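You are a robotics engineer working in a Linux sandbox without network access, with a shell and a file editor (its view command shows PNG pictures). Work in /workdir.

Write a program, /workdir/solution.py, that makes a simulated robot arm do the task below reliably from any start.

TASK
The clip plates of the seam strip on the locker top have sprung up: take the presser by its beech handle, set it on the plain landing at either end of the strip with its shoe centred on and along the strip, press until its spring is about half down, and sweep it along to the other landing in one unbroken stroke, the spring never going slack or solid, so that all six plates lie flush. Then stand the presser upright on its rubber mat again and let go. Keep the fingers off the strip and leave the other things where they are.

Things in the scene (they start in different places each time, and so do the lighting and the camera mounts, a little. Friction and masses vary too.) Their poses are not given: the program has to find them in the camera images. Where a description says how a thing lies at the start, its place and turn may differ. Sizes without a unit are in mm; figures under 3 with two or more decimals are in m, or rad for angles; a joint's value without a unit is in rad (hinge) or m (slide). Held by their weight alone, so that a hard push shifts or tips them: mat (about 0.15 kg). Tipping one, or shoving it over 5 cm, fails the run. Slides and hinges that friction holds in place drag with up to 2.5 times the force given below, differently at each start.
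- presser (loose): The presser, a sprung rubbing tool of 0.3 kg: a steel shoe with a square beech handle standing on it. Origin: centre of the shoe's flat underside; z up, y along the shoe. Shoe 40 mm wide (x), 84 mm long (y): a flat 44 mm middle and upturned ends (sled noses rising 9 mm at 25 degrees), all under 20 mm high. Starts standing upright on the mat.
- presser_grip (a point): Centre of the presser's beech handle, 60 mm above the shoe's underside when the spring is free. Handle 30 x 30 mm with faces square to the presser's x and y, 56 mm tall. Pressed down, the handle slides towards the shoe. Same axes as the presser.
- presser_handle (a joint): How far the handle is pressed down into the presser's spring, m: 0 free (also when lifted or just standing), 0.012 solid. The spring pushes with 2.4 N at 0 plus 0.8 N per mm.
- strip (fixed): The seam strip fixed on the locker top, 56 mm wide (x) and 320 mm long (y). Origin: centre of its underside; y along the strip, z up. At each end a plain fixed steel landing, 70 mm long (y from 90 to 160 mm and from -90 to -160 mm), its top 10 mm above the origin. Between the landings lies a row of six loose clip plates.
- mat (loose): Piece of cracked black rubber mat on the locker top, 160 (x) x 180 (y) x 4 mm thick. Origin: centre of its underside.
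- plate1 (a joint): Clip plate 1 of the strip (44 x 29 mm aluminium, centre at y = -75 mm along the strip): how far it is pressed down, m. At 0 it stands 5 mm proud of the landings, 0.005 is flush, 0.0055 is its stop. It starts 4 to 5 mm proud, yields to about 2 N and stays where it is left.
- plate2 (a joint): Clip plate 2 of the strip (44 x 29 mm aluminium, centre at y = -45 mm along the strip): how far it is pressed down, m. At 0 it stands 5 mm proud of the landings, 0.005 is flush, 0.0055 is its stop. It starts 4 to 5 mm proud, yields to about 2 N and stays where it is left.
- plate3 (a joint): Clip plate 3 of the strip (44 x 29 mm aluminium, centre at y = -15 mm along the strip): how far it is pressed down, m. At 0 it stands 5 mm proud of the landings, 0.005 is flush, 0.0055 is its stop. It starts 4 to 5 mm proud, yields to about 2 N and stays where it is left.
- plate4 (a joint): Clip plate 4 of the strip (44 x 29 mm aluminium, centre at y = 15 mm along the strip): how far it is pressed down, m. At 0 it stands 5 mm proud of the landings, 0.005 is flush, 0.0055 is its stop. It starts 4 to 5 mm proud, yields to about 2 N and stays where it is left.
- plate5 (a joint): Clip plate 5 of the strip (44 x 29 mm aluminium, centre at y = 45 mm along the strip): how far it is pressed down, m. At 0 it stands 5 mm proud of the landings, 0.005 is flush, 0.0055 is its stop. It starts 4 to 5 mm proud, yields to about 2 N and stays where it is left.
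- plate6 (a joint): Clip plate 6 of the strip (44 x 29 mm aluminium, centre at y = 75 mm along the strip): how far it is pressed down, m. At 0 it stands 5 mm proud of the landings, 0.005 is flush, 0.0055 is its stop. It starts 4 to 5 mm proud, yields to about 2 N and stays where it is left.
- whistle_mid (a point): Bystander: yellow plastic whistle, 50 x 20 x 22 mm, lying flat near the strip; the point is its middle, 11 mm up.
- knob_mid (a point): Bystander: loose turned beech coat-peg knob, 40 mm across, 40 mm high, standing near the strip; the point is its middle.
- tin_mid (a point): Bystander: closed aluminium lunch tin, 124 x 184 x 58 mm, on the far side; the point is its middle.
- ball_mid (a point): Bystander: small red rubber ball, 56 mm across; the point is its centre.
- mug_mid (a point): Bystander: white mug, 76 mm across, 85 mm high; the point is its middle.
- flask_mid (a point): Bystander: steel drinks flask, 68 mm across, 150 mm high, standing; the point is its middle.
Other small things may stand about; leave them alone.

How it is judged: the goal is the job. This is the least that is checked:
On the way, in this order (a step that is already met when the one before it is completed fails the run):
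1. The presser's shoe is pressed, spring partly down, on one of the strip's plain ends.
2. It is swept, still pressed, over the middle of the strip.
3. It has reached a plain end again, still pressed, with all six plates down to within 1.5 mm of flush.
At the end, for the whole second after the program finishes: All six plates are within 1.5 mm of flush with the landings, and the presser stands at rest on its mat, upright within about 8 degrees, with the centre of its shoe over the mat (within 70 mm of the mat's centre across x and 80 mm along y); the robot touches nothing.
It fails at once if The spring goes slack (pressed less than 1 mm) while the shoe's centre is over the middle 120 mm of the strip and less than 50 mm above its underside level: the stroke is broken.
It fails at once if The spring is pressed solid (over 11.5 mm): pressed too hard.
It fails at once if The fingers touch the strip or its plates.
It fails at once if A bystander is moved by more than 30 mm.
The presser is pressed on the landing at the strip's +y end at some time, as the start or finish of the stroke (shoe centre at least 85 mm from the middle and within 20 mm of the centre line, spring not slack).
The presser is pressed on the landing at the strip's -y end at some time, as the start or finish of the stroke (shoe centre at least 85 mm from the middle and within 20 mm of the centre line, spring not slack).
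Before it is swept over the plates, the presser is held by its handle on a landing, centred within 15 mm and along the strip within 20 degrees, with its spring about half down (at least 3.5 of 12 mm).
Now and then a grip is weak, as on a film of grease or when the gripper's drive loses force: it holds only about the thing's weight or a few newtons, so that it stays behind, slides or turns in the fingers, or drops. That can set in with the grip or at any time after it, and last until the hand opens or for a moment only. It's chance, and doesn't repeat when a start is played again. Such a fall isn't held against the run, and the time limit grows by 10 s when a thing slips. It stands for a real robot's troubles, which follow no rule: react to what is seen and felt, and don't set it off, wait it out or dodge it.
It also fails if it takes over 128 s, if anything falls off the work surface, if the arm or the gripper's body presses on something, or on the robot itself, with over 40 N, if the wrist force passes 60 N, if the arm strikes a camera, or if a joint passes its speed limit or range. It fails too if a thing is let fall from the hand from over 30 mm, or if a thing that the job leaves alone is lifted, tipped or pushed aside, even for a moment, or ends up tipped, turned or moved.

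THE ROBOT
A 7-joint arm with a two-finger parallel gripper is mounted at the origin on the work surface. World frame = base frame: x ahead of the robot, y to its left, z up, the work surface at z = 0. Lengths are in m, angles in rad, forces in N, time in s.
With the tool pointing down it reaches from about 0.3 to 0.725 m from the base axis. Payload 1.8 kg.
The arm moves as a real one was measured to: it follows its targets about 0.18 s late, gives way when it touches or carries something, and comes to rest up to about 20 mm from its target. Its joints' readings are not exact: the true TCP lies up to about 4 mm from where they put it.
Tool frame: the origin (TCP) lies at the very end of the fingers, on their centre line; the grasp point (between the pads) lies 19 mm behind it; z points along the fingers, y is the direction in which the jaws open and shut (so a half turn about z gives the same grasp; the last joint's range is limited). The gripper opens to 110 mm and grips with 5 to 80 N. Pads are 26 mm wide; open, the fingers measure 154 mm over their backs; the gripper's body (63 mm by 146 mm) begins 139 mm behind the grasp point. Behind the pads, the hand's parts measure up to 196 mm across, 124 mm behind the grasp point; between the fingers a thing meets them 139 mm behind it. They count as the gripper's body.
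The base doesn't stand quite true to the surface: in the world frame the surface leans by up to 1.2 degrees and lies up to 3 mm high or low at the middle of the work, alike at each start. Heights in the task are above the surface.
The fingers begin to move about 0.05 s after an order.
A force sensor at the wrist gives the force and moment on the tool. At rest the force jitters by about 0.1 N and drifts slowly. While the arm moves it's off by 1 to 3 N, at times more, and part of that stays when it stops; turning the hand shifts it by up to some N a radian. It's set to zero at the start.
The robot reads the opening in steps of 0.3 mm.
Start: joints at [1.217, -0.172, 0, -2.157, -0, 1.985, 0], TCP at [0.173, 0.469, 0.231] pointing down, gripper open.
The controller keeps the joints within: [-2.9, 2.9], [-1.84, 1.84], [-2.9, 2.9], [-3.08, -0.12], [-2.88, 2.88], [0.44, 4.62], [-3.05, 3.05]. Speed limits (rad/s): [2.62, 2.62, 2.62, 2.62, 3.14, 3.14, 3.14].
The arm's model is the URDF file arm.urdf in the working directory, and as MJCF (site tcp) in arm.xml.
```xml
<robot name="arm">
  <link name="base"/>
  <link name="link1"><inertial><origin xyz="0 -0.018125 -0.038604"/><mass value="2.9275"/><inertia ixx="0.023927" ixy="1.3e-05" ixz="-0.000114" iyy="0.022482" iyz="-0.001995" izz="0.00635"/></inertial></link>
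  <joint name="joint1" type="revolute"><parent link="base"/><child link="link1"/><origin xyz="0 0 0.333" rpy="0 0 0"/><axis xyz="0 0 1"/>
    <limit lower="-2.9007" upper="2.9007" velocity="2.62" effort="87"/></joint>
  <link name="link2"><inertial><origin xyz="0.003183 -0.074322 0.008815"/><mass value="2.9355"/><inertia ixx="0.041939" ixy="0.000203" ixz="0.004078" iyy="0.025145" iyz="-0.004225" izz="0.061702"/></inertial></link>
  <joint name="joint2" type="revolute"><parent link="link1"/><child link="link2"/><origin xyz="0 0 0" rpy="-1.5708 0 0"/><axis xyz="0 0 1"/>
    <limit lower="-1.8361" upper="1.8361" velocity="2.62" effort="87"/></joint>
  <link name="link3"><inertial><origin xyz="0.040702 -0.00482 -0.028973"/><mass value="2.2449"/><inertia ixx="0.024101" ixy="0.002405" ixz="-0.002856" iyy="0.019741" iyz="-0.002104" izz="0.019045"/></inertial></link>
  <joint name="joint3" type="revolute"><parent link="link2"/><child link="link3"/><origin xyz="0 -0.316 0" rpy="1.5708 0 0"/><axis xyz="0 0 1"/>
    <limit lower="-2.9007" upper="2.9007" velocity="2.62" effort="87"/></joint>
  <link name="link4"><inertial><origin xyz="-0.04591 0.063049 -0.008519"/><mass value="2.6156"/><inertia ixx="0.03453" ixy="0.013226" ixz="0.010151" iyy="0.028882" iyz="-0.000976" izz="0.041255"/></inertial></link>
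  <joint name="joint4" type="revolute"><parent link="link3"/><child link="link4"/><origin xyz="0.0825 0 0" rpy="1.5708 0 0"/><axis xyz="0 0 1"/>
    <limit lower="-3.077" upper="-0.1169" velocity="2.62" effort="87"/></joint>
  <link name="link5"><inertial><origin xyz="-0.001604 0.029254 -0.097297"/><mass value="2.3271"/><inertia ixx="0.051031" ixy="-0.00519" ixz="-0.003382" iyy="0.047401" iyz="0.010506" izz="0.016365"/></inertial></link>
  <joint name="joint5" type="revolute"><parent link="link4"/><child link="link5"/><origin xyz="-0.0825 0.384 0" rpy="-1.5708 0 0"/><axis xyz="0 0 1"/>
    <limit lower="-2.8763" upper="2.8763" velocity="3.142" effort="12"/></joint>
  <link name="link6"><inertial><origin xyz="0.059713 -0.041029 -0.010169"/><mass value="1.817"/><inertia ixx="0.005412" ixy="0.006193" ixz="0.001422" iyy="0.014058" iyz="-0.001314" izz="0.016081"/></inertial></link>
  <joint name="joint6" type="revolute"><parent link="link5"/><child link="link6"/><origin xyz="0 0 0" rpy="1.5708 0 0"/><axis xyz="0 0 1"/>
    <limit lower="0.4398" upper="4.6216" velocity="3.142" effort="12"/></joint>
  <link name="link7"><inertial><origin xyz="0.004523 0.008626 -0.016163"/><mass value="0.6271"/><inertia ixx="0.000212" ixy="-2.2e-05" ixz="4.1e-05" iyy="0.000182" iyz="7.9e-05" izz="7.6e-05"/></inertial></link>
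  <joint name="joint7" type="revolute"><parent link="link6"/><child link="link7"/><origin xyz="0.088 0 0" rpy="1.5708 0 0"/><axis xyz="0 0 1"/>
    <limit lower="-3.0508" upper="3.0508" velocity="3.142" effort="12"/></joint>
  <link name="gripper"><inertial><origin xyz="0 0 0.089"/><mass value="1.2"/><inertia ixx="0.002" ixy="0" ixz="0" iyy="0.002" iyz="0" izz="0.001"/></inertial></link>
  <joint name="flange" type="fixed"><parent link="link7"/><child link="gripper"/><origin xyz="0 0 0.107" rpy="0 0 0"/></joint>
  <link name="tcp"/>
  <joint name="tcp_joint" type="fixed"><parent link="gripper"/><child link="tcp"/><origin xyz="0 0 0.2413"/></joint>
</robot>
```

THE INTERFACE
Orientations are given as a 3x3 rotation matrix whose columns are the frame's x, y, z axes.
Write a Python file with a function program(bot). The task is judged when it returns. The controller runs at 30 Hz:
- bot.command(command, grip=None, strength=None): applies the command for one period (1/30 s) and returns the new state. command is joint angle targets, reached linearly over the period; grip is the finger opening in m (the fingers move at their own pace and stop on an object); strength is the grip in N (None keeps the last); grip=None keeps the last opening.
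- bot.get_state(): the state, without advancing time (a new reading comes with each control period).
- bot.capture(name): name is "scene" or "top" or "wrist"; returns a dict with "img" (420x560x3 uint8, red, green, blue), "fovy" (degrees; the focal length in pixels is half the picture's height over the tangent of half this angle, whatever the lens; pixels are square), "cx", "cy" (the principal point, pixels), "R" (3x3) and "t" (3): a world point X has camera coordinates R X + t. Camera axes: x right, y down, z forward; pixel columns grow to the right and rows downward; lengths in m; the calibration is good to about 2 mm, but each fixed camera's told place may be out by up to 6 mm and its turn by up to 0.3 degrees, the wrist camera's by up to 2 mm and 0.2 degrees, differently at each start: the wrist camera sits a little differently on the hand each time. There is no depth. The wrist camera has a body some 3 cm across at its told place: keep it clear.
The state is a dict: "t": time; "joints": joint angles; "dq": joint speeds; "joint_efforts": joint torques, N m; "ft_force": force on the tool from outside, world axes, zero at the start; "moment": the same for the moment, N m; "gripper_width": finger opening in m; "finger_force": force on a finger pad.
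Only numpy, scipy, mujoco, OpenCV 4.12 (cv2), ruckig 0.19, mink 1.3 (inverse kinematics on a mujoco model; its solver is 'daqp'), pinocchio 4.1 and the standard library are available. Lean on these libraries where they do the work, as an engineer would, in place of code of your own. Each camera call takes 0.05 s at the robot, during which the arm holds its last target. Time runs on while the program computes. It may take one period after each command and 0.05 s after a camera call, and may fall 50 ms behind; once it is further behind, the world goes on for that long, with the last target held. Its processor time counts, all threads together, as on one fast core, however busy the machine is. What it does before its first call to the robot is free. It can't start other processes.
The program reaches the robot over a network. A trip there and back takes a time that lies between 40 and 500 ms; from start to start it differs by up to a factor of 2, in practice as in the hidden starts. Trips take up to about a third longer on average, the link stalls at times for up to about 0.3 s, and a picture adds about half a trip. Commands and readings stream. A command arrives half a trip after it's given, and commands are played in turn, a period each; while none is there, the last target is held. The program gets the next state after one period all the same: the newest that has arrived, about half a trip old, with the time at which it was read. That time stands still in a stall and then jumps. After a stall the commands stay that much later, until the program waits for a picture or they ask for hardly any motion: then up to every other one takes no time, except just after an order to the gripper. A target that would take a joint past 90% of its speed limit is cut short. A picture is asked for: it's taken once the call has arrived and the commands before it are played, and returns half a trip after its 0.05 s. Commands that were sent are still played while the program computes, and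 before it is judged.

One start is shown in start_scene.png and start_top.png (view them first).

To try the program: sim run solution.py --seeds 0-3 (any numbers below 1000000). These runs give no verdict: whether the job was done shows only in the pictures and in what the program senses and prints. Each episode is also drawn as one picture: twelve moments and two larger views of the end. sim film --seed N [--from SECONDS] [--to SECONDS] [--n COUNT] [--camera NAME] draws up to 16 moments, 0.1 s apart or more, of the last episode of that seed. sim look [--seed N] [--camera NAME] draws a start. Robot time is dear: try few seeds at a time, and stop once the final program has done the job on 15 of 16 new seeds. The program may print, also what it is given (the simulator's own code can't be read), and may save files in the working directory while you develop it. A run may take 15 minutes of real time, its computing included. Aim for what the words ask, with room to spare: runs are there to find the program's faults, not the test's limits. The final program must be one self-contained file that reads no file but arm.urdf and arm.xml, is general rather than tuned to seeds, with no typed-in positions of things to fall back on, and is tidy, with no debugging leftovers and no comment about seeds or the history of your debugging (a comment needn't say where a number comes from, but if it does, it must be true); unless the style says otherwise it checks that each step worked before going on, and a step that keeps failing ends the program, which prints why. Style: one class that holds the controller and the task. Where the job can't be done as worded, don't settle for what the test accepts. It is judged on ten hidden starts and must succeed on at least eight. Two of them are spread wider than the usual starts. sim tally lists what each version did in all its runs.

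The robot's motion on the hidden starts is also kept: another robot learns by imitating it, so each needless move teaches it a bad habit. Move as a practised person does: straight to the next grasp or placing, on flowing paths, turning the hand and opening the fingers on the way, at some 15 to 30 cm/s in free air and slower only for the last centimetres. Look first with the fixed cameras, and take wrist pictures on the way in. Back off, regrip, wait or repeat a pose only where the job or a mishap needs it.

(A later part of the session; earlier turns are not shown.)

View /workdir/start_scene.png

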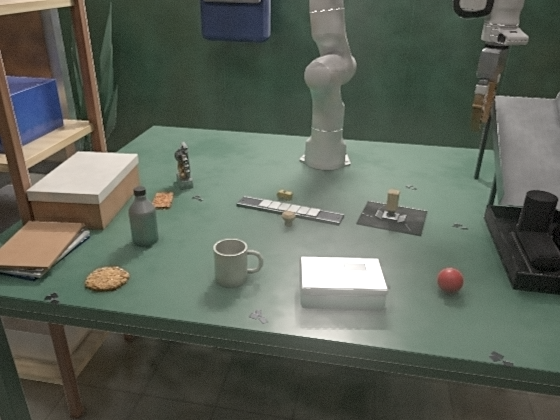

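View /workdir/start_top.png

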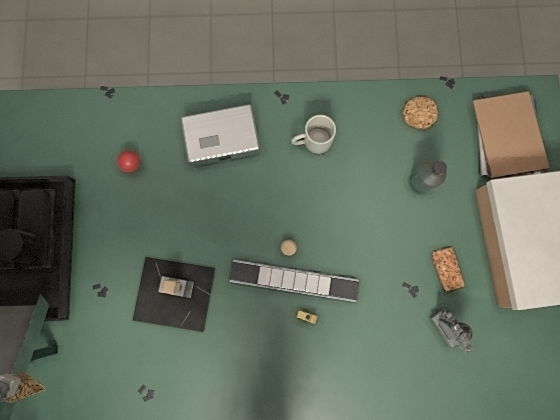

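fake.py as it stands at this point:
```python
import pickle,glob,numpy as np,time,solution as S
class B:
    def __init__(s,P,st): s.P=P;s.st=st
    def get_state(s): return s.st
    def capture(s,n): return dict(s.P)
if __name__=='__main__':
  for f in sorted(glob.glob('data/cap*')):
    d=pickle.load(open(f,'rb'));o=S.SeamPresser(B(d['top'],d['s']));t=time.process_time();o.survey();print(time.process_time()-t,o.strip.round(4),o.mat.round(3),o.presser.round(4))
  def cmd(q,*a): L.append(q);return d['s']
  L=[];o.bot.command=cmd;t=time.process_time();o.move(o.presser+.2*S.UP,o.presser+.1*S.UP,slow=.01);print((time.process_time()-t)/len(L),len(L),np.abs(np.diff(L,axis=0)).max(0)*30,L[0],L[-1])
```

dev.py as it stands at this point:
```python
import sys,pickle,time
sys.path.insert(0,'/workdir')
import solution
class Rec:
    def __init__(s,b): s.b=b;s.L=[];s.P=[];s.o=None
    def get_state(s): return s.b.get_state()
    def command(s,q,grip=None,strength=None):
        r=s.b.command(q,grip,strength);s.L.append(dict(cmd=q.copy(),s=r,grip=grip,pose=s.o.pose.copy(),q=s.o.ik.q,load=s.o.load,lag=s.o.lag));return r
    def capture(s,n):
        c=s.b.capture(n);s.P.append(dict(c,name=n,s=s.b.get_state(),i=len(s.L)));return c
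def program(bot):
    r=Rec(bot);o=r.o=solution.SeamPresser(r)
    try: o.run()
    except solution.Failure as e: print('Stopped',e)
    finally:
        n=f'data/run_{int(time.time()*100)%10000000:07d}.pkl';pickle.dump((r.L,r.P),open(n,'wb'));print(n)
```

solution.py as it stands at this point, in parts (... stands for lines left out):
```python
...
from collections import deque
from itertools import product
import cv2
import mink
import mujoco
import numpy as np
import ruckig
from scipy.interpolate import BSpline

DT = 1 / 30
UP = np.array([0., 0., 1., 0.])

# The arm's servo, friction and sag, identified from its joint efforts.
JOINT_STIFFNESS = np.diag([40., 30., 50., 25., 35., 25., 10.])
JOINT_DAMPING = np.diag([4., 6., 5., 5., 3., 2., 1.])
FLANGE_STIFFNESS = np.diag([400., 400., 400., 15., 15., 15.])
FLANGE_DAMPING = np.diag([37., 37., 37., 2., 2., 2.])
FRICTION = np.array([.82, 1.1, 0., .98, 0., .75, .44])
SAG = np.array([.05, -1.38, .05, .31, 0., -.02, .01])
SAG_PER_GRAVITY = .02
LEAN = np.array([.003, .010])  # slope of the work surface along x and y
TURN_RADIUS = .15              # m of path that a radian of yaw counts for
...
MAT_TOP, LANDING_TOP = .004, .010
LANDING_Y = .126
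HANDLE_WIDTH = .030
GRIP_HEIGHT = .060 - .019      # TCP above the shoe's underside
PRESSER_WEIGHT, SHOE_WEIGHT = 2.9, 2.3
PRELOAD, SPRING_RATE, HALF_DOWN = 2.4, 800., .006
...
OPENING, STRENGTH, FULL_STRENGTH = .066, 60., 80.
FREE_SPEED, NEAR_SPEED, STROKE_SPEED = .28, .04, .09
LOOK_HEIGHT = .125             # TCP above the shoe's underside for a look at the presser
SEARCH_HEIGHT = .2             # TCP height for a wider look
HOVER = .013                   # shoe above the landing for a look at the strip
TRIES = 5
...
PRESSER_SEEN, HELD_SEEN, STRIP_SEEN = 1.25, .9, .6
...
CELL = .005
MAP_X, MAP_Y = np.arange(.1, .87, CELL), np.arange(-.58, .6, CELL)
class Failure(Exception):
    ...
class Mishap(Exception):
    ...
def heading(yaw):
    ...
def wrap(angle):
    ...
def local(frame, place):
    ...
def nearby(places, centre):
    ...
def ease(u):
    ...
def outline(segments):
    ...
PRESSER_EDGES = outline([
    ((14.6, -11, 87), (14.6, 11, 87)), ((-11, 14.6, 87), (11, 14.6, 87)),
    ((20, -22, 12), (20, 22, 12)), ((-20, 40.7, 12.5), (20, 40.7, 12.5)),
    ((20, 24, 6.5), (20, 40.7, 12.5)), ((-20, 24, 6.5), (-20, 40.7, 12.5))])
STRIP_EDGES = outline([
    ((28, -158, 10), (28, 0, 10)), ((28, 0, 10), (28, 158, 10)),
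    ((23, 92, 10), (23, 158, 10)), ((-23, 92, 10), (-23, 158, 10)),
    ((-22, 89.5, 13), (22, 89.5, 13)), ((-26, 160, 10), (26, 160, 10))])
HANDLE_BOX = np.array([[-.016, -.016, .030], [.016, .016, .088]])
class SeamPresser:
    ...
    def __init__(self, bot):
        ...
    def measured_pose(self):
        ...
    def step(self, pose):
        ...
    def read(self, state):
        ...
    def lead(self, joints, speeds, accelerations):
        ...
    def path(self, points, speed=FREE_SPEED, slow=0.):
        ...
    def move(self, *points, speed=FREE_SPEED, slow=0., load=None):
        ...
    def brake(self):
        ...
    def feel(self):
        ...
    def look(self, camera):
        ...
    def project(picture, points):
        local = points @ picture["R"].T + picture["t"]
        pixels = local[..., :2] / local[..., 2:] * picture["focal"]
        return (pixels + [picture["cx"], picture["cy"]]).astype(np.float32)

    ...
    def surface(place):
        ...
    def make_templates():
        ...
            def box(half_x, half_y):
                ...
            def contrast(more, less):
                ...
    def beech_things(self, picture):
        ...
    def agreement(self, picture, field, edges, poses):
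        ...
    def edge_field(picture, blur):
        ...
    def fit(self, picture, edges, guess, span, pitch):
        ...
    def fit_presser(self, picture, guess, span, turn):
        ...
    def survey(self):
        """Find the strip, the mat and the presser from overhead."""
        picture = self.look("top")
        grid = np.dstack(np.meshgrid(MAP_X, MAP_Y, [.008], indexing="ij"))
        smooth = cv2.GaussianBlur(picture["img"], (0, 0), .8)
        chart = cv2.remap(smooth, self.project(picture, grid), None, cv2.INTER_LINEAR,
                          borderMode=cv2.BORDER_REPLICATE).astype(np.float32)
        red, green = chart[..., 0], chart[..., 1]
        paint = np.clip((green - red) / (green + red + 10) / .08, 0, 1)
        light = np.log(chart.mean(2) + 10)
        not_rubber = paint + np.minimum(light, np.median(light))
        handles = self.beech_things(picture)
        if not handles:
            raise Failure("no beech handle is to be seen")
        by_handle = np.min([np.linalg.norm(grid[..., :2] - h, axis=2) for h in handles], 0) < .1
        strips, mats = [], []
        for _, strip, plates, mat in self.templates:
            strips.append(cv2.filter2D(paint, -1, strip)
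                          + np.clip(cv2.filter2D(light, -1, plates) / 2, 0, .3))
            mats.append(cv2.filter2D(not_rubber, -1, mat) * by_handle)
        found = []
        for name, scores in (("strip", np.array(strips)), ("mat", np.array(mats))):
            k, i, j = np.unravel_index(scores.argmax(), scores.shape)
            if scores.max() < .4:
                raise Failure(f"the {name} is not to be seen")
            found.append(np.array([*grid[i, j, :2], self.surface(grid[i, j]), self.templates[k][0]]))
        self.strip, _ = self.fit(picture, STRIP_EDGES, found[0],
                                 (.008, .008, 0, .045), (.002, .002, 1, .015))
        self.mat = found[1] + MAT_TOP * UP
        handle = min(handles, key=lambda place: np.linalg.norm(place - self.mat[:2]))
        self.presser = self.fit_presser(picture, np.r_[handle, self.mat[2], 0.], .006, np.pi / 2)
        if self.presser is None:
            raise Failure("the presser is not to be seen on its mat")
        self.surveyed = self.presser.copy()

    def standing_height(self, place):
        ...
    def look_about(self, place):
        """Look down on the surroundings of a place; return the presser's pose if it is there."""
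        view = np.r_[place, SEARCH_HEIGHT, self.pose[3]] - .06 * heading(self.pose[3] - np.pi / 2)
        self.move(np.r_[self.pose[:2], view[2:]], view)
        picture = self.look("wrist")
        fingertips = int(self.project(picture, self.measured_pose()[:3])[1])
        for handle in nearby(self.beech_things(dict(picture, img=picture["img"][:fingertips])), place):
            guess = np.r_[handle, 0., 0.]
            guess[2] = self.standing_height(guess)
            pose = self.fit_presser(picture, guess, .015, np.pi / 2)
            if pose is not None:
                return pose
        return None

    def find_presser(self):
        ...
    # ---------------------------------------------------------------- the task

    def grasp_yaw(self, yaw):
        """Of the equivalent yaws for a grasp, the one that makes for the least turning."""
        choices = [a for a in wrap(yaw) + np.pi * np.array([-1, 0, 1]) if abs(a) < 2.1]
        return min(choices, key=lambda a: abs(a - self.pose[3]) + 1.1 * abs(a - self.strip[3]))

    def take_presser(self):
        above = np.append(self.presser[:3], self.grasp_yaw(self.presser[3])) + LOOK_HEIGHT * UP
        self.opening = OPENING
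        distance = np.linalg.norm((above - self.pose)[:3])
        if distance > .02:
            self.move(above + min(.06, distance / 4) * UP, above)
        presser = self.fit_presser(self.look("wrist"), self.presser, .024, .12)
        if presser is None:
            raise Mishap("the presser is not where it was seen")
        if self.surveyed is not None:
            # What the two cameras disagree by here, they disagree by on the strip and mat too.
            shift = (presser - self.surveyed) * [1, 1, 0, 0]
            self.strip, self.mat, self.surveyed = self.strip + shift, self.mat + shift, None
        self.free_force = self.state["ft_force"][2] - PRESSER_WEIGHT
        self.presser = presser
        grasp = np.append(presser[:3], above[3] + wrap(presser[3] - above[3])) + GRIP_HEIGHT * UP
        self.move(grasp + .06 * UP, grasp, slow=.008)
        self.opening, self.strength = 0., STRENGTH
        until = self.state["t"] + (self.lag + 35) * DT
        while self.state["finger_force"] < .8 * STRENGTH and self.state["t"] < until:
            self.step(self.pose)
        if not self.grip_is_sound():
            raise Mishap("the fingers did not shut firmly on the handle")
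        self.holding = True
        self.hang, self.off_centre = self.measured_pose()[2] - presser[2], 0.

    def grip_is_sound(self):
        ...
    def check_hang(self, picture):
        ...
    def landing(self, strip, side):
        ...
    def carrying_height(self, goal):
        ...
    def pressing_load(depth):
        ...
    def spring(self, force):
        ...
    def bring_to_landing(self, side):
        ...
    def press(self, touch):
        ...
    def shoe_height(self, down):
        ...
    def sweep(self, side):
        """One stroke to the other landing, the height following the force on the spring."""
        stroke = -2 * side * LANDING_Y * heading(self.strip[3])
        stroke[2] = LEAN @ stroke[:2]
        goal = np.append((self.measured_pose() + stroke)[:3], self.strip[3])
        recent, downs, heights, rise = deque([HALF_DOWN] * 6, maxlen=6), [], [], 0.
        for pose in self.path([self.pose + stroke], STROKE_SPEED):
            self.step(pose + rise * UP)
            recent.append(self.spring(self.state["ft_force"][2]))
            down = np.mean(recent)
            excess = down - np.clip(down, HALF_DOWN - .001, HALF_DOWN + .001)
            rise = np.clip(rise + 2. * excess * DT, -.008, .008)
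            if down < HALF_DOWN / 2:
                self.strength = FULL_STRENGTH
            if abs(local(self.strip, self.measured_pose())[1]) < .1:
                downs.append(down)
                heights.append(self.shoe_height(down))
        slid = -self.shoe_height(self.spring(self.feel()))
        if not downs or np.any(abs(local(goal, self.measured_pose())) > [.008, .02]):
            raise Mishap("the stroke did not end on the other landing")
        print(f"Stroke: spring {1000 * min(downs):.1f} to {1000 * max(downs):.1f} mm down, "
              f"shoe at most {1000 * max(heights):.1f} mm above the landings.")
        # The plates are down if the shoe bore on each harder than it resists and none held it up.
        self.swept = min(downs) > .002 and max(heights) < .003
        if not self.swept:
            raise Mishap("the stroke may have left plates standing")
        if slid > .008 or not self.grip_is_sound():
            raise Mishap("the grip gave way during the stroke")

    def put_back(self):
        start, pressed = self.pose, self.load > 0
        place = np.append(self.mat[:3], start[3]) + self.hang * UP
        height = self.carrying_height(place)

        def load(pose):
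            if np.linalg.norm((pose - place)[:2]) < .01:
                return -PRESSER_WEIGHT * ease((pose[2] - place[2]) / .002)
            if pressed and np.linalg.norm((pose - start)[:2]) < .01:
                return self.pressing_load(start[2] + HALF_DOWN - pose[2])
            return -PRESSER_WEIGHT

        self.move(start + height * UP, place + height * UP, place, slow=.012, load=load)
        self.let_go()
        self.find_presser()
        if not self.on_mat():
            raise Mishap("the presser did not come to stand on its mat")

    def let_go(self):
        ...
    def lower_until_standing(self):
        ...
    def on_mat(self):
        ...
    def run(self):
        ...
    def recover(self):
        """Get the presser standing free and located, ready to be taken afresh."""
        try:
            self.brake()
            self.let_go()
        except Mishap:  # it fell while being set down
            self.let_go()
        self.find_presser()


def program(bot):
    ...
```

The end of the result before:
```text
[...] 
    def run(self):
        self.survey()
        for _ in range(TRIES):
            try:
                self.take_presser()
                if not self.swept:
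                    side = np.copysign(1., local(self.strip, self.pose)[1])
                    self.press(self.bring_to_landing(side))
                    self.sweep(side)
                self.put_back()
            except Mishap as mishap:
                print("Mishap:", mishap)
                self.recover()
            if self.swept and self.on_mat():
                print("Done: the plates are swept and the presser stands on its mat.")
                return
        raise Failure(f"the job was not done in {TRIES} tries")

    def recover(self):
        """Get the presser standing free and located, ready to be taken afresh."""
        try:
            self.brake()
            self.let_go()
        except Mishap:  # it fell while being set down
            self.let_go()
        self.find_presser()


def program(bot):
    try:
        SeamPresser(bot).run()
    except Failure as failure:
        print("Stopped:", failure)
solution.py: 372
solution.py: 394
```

```bash
cd /workdir; python - <<'E'
s=open('solution.py').read()
def rep(a,b):
    global s
    assert s.count(a)==1,(s.count(a),a);s=s.replace(a,b)
rep('''        self.find_presser()
        if not self.on_mat():
            raise Mishap("the presser did not come to stand on its mat")
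''','''        self.find_presser()
''')
rep("slid > .008","slid > .004")
rep('''        local = points @ picture["R"].T + picture["t"]
        pixels = local[..., :2] / local[..., 2:] *''','''        rays = points @ picture["R"].T + picture["t"]
        pixels = rays[..., :2] / rays[..., 2:] *''')
rep('''            found.append(np.array([*grid[i, j, :2], self.surface(grid[i, j]), self.templates[k][0]]))''','''            found.append(np.r_[grid[i, j, :2], self.surface(grid[i, j]), self.templates[k][0]])''')
rep('''        for handle in nearby(self.beech_things(dict(picture, img=picture["img"][:fingertips])), place):
''','''        beyond_fingers = dict(picture, img=picture["img"][:fingertips])
        for handle in nearby(self.beech_things(beyond_fingers), place):
''')
rep("# The arm's servo, friction and sag, identified from its joint efforts.","# Model of the arm's servo, friction and sag, by which its targets are led.")
rep('''    def take_presser(self):
''','''    def take_presser(self):
        """Grip the handle with the jaws along the shoe, so that the pads take the stroke's drag."""
''')
rep('''    def put_back(self):
''','''    def put_back(self):
        """Stand the presser in the middle of its mat, let go and see where it stands."""
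''')
open('solution.py','w').write(s)
E
mk(){ sed "s/COND/$2/;s/TICKS/$3/;s/GRIP,FORCE/$4/" inj.tmpl > $1.py; }
mk i_press 'not o.swept and o.load>0' 22 '.0315,60'
mk i_slide 'not o.swept and y<.175' 3 '.0325,60'
mk i_end 'y<-.115 and o.load>0' 25 '.0315,60'
python - <<'E'
s=open('/workdir/i_press.py').read()
s=s.replace("    try: o.run()\n","""    try:
        o.run();S=solution
        for y,z in((.12,.07),(-.12,.07)):
            p=o.strip+y*S.heading(o.strip[3]);p[2]=z;o.move(o.pose+.05*S.UP,p+.1*S.UP,p);o.look('wrist')
""")
open('/workdir/i_press.py','w').write(s)
E
(sim run i_press.py --seeds 0; sim run i_slide.py --seeds 8;  sim run i_end.py --seeds 9) 2>&1
```

```text
seed 0: ran (35.57 s, 0.67 s of it while the program computed)
  peaks (forces smoothed over 0.04 s; joint_speed as a share of its limit): {'wrist_N': 8.09, 'joint_speed': 0.31}
  printed:
      INJECT at 194 [ 0.535  0.083  0.052 -0.36 ]
    Mishap: the handle slides in the fingers when pressed
    Stroke: spring 5.0 to 5.9 mm down, shoe at most 0.4 mm above the landings.
    Done: the plates are swept and the presser stands on its mat.
    data/run_2056422.pkl
seed 0 drawn, picture: /workdir/pics/film_20_0.png
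1 run
seed 8: ran (27.4 s, 0.66 s of it while the program computed)
  peaks (forces smoothed over 0.04 s; joint_speed as a share of its limit): {'wrist_N': 9.97, 'joint_speed': 0.23}
  printed:
      INJECT at 164 [ 0.442 -0.001  0.092  0.341]
    Mishap: the presser has shifted in the fingers
    Stroke: spring 5.0 to 6.3 mm down, shoe at most 0.6 mm above the landings.
    Done: the plates are swept and the presser stands on its mat.
    data/run_2060431.pkl
seed 8 drawn, picture: /workdir/pics/film_21_8.png
1 run
seed 9: ran (25.12 s, 0.57 s of it while the program computed)
  peaks (forces smoothed over 0.04 s; joint_speed as a share of its limit): {'wrist_N': 8.28, 'joint_speed': 0.22}
  printed:
      INJECT at 294 [ 0.666 -0.198  0.044  0.25 ]
    Stroke: spring 5.3 to 6.5 mm down, shoe at most 0.8 mm above the landings.
    Mishap: the grip gave way during the stroke
    Done: the plates are swept and the presser stands on its mat.
    data/run_2064131.pkl
seed 9 drawn, picture: /workdir/pics/film_22_9.png
1 run
```

```bash
cd /workdir; cat > t13.py <<'E'
from fake import *
import cv2
from scipy.ndimage import map_coordinates as mc
bef=pickle.load(open('data/ex1_339384.pkl','rb'))[1][4:6];aft=pickle.load(open('data/run_2056422.pkl','rb'))[1][-2:]
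rails=S.outline([((28,-158,10),(28,0,10)),((28,0,10),(28,158,10)),((23,92,10),(23,158,10)),((-23,92,10),(-23,158,10)),((-26,160,10),(26,160,10))]);ims=[]
for name,P in(('before',bef),('after',aft)):
  for c,side in zip(P,(1,-1)):
    o=S.SeamPresser(B(c,c['s']));p=o.look('wrist');x,s=o.fit(p,rails,np.array([.489,-.034,0,-.357]),(.01,.01,0,.015),(.002,.002,1,.015))
    R=np.array([[np.cos(x[3]),-np.sin(x[3]),0],[np.sin(x[3]),np.cos(x[3]),0],[0,0,1]])
    X,Y=np.meshgrid(np.arange(.034,-.034,-.00025),np.arange(.17,-.05,-.00025)*side,indexing='ij')
    im=cv2.remap(c['img'],o.project(p,np.dstack([X,Y,X*0+.01])@R.T+x[:3]),None,cv2.INTER_CUBIC)
    for y in(90,60,30,0,-30):cv2.line(im,((170-y)*4,0),((170-y)*4,70),(255,0,0),1)
    cv2.putText(im,f'{name} {side}',(5,20),0,.7,(255,255,0),2);ims.append(im[:272,:880])
cv2.imwrite('m.png',np.vstack([np.hstack(ims[:2]),np.hstack(ims[2:])])[:,:,::-1])
E
python t13.py; sim tally | tail -4
```

View /workdir/m.png

```text
version 8, i_press.py: 1 runs, on seeds 0; peak wrist force 8 N, highest fall 0 mm, largest shift of a thing to be left alone 0 mm
version 9, i_slide.py: 1 runs, on seeds 8; peak wrist force 10 N, highest fall 16 mm, largest shift of a thing to be left alone 0 mm
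version 10, i_end.py: 1 runs, on seeds 9; peak wrist force 8 N, highest fall 0 mm, largest shift of a thing to be left alone 0 mm
The program as it stands hasn't run.
```

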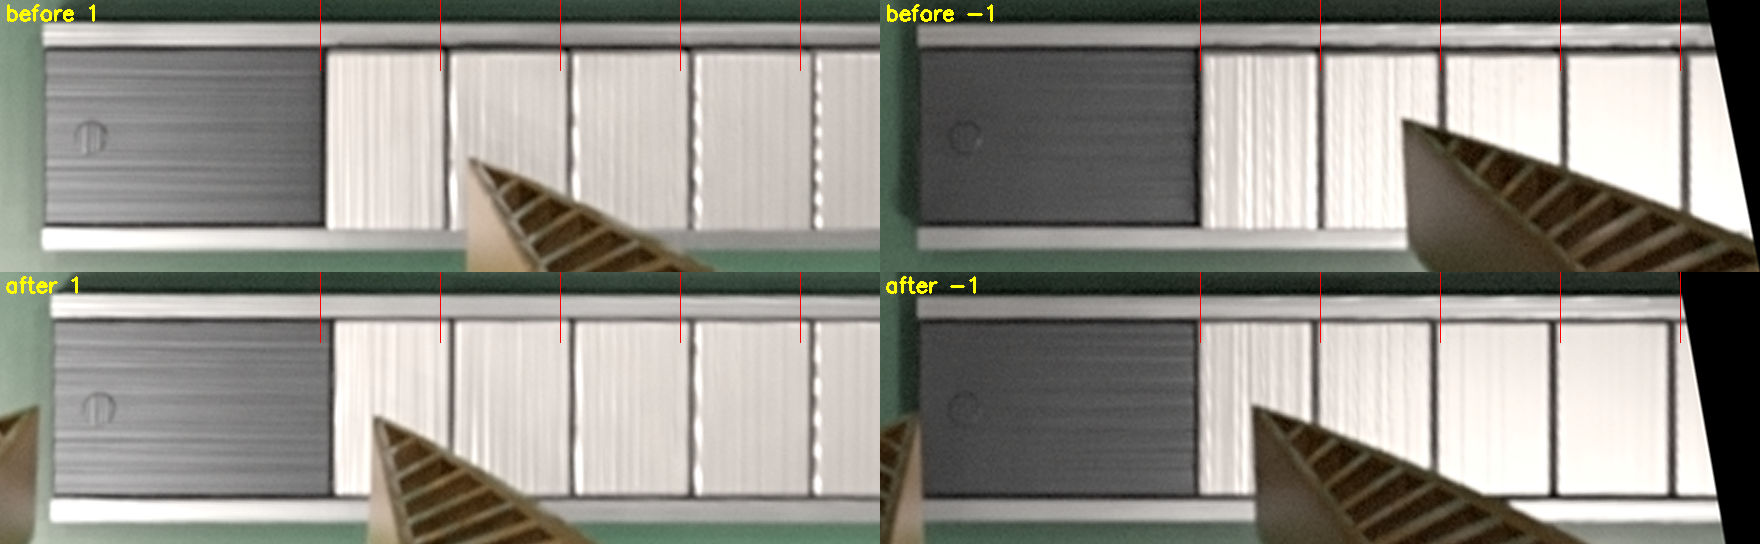

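```bash
cd /workdir; sim run solution.py --seeds 100-107
```

```text
seed 100: ran (20.85 s, 0.62 s of it while the program computed)
  peaks (forces smoothed over 0.04 s; joint_speed as a share of its limit): {'wrist_N': 7.74, 'joint_speed': 0.33}
  printed:
    Stroke: spring 5.2 to 6.4 mm down, shoe at most 0.4 mm above the landings.
    Done: the plates are swept and the presser stands on its mat.
seed 101: ran (19.17 s, 0.57 s of it while the program computed)
  peaks (forces smoothed over 0.04 s; joint_speed as a share of its limit): {'wrist_N': 7.87, 'joint_speed': 0.32}
  printed:
    Stroke: spring 5.2 to 7.0 mm down, shoe at most 0.4 mm above the landings.
    Done: the plates are swept and the presser stands on its mat.
seed 102: ran (20.97 s, 0.59 s of it while the program computed)
  peaks (forces smoothed over 0.04 s; joint_speed as a share of its limit): {'wrist_N': 8.28, 'joint_speed': 0.31}
  printed:
    Stroke: spring 4.4 to 6.2 mm down, shoe at most 0.5 mm above the landings.
    Done: the plates are swept and the presser stands on its mat.
seed 103: ran (21.08 s, 0.62 s of it while the program computed)
  peaks (forces smoothed over 0.04 s; joint_speed as a share of its limit): {'wrist_N': 8.62, 'joint_speed': 0.34}
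  printed:
    Stroke: spring 5.1 to 6.3 mm down, shoe at most 0.6 mm above the landings.
    Done: the plates are swept and the presser stands on its mat.
seed 104: ran (19.22 s, 0.54 s of it while the program computed)
  peaks (forces smoothed over 0.04 s; joint_speed as a share of its limit): {'wrist_N': 7.89, 'joint_speed': 0.48}
  printed:
    Stroke: spring 6.5 to 7.8 mm down, shoe at most 0.3 mm above the landings.
    Done: the plates are swept and the presser stands on its mat.
seed 105: ran (20.42 s, 0.57 s of it while the program computed)
  peaks (forces smoothed over 0.04 s; joint_speed as a share of its limit): {'wrist_N': 10.03, 'joint_speed': 0.22}
  printed:
    Stroke: spring 6.0 to 7.0 mm down, shoe at most 0.5 mm above the landings.
    Done: the plates are swept and the presser stands on its mat.
seed 106: ran (20.43 s, 0.6 s of it while the program computed)
  peaks (forces smoothed over 0.04 s; joint_speed as a share of its limit): {'wrist_N': 8.39, 'joint_speed': 0.3}
  printed:
    Stroke: spring 5.1 to 6.3 mm down, shoe at most 1.3 mm above the landings.
    Done: the plates are swept and the presser stands on its mat.
seed 107: ran (21.22 s, 0.55 s of it while the program computed)
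  peaks (forces smoothed over 0.04 s; joint_speed as a share of its limit): {'wrist_N': 7.66, 'joint_speed': 0.3}
  printed:
    Stroke: spring 4.9 to 6.1 mm down, shoe at most 0.4 mm above the landings.
    Done: the plates are swept and the presser stands on its mat.
seed 100 drawn, picture: /workdir/pics/film_30_100.png
seed 101 drawn, picture: /workdir/pics/film_30_101.png
seed 102 drawn, picture: /workdir/pics/film_30_102.png
seed 103 drawn, picture: /workdir/pics/film_30_103.png
seed 104 drawn, picture: /workdir/pics/film_30_104.png
seed 105 drawn, picture: /workdir/pics/film_30_105.png
seed 106 drawn, picture: /workdir/pics/film_30_106.png
seed 107 drawn, picture: /workdir/pics/film_30_107.png
8 run
```

```bash
cd /workdir; sim run solution.py --seeds 108-115; sim tally | tail -2; python - <<'E'
import cv2,glob,numpy as np
I=[]
for s in range(100,116):
    im=cv2.imread(glob.glob(f'pics/film_*_{s}.png')[0])[675:];im=cv2.resize(im,None,fx=.5,fy=.5,interpolation=cv2.INTER_AREA);cv2.putText(im,str(s),(250,20),0,.7,(0,255,255),2);I.append(im)
I+=[I[0]*0]*2
cv2.imwrite('m.png',np.vstack([np.hstack(I[i:i+3]) for i in range(0,18,3)]))
E
```

View /workdir/m.png

```text
seed 108: ran (21.1 s, 0.5 s of it while the program computed)
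  peaks (forces smoothed over 0.04 s; joint_speed as a share of its limit): {'wrist_N': 9.21, 'joint_speed': 0.22}
  printed:
    Stroke: spring 5.8 to 6.9 mm down, shoe at most 0.6 mm above the landings.
    Done: the plates are swept and the presser stands on its mat.
seed 109: ran (19.82 s, 0.53 s of it while the program computed)
  peaks (forces smoothed over 0.04 s; joint_speed as a share of its limit): {'wrist_N': 8.21, 'joint_speed': 0.41}
  printed:
    Stroke: spring 5.0 to 6.4 mm down, shoe at most -0.1 mm above the landings.
    Done: the plates are swept and the presser stands on its mat.
seed 110: ran (20.33 s, 0.52 s of it while the program computed)
  peaks (forces smoothed over 0.04 s; joint_speed as a share of its limit): {'wrist_N': 8.31, 'joint_speed': 0.28}
  printed:
    Stroke: spring 5.3 to 6.5 mm down, shoe at most 0.5 mm above the landings.
    Done: the plates are swept and the presser stands on its mat.
seed 111: ran (20.95 s, 0.53 s of it while the program computed)
  peaks (forces smoothed over 0.04 s; joint_speed as a share of its limit): {'wrist_N': 7.95, 'joint_speed': 0.44}
  printed:
    Stroke: spring 6.2 to 7.4 mm down, shoe at most 0.8 mm above the landings.
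    Done: the plates are swept and the presser stands on its mat.
seed 112: ran (20.32 s, 0.53 s of it while the program computed)
  peaks (forces smoothed over 0.04 s; joint_speed as a share of its limit): {'wrist_N': 8.58, 'joint_speed': 0.23}
  printed:
    Stroke: spring 5.6 to 6.7 mm down, shoe at most 0.1 mm above the landings.
    Done: the plates are swept and the presser stands on its mat.
seed 113: ran (18.95 s, 0.6 s of it while the program computed)
  peaks (forces smoothed over 0.04 s; joint_speed as a share of its limit): {'wrist_N': 8.26, 'joint_speed': 0.29}
  printed:
    Stroke: spring 5.4 to 6.6 mm down, shoe at most 0.5 mm above the landings.
    Done: the plates are swept and the presser stands on its mat.
seed 114: ran (21.57 s, 0.6 s of it while the program computed)
  peaks (forces smoothed over 0.04 s; joint_speed as a share of its limit): {'wrist_N': 8.49, 'joint_speed': 0.22}
  printed:
    Stroke: spring 5.6 to 6.7 mm down, shoe at most 0.2 mm above the landings.
    Done: the plates are swept and the presser stands on its mat.
seed 115: ran (20.76 s, 0.6 s of it while the program computed)
  peaks (forces smoothed over 0.04 s; joint_speed as a share of its limit): {'wrist_N': 7.76, 'joint_speed': 0.52}
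  printed:
    Stroke: spring 5.4 to 6.9 mm down, shoe at most 0.6 mm above the landings.
    Done: the plates are swept and the presser stands on its mat.
seed 108 drawn, picture: /workdir/pics/film_38_108.png
seed 109 drawn, picture: /workdir/pics/film_38_109.png
seed 110 drawn, picture: /workdir/pics/film_38_110.png
seed 111 drawn, picture: /workdir/pics/film_38_111.png
seed 112 drawn, picture: /workdir/pics/film_38_112.png
seed 113 drawn, picture: /workdir/pics/film_38_113.png
seed 114 drawn, picture: /workdir/pics/film_38_114.png
seed 115 drawn, picture: /workdir/pics/film_38_115.png
8 run
version 10, i_end.py: 1 runs, on seeds 9; peak wrist force 8 N, highest fall 0 mm, largest shift of a thing to be left alone 0 mm
version 11, solution.py as it stands: 16 runs, on seeds 100-115; peak wrist force 10 N, highest fall 0 mm, largest shift of a thing to be left alone 0 mm
```

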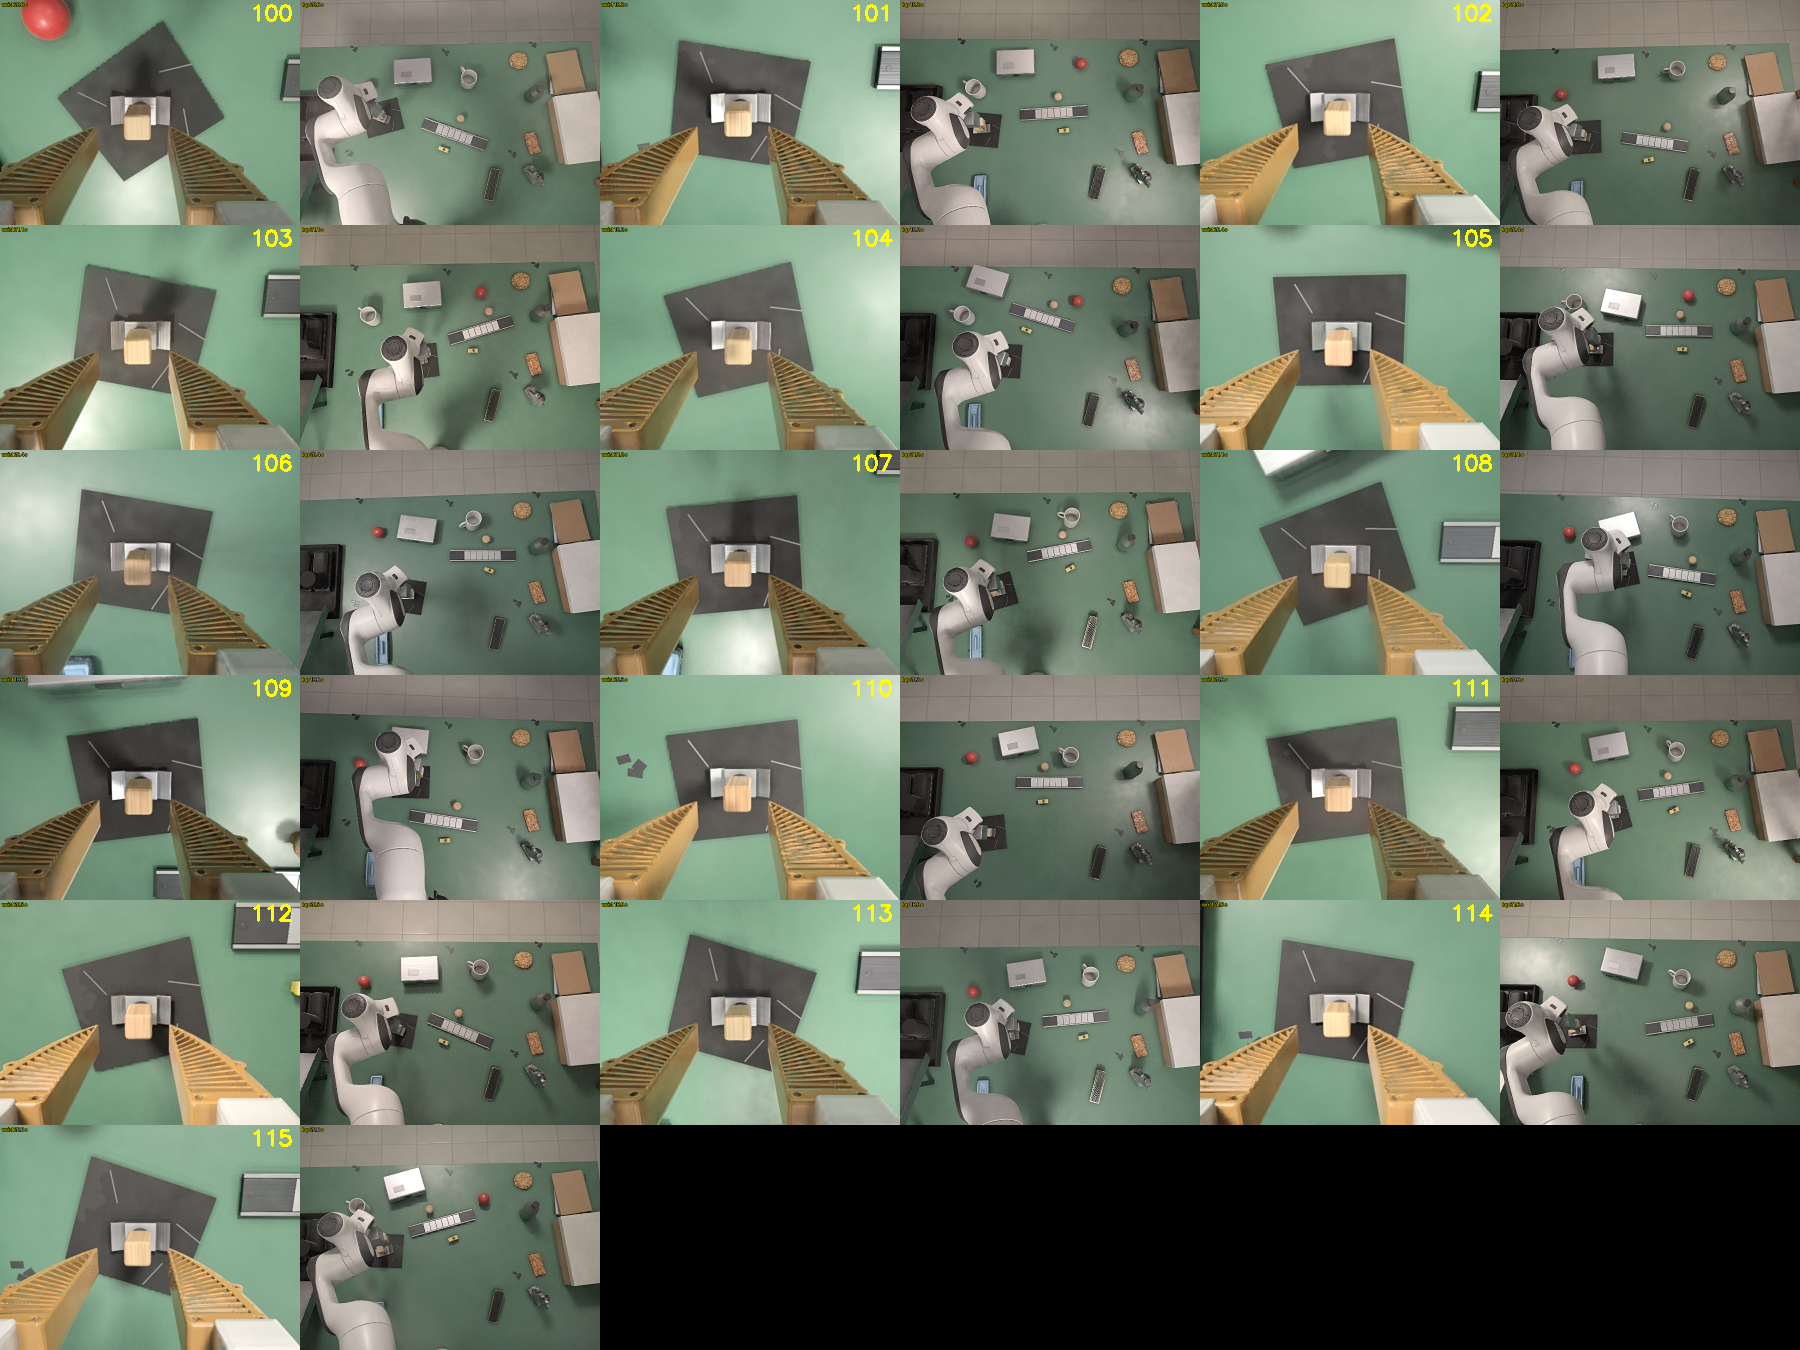

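```bash
cd /workdir; mkdir -p scratch; mv t[0-9]*.py v[01].py i_*.py inj.tmpl cap.py ex1.py dev.py fake.py show.py cal.pkl m.png data scratch/; rm -rf __pycache__; ls; grep -n "print\|seed" solution.py; sim tally | tail -1
```

```text
arm.urdf
arm.xml
pics
scratch
solution.py
start_scene.png
start_top.png
553:        print(f"Stroke: spring {1000 * min(downs):.1f} to {1000 * max(downs):.1f} mm down, "
616:                print("Mishap:", mishap)
619:                print("Done: the plates are swept and the presser stands on its mat.")
637:        print("Stopped:", failure)
version 11, solution.py as it stands: 16 runs, on seeds 100-115; peak wrist force 10 N, highest fall 0 mm, largest shift of a thing to be left alone 0 mm
```

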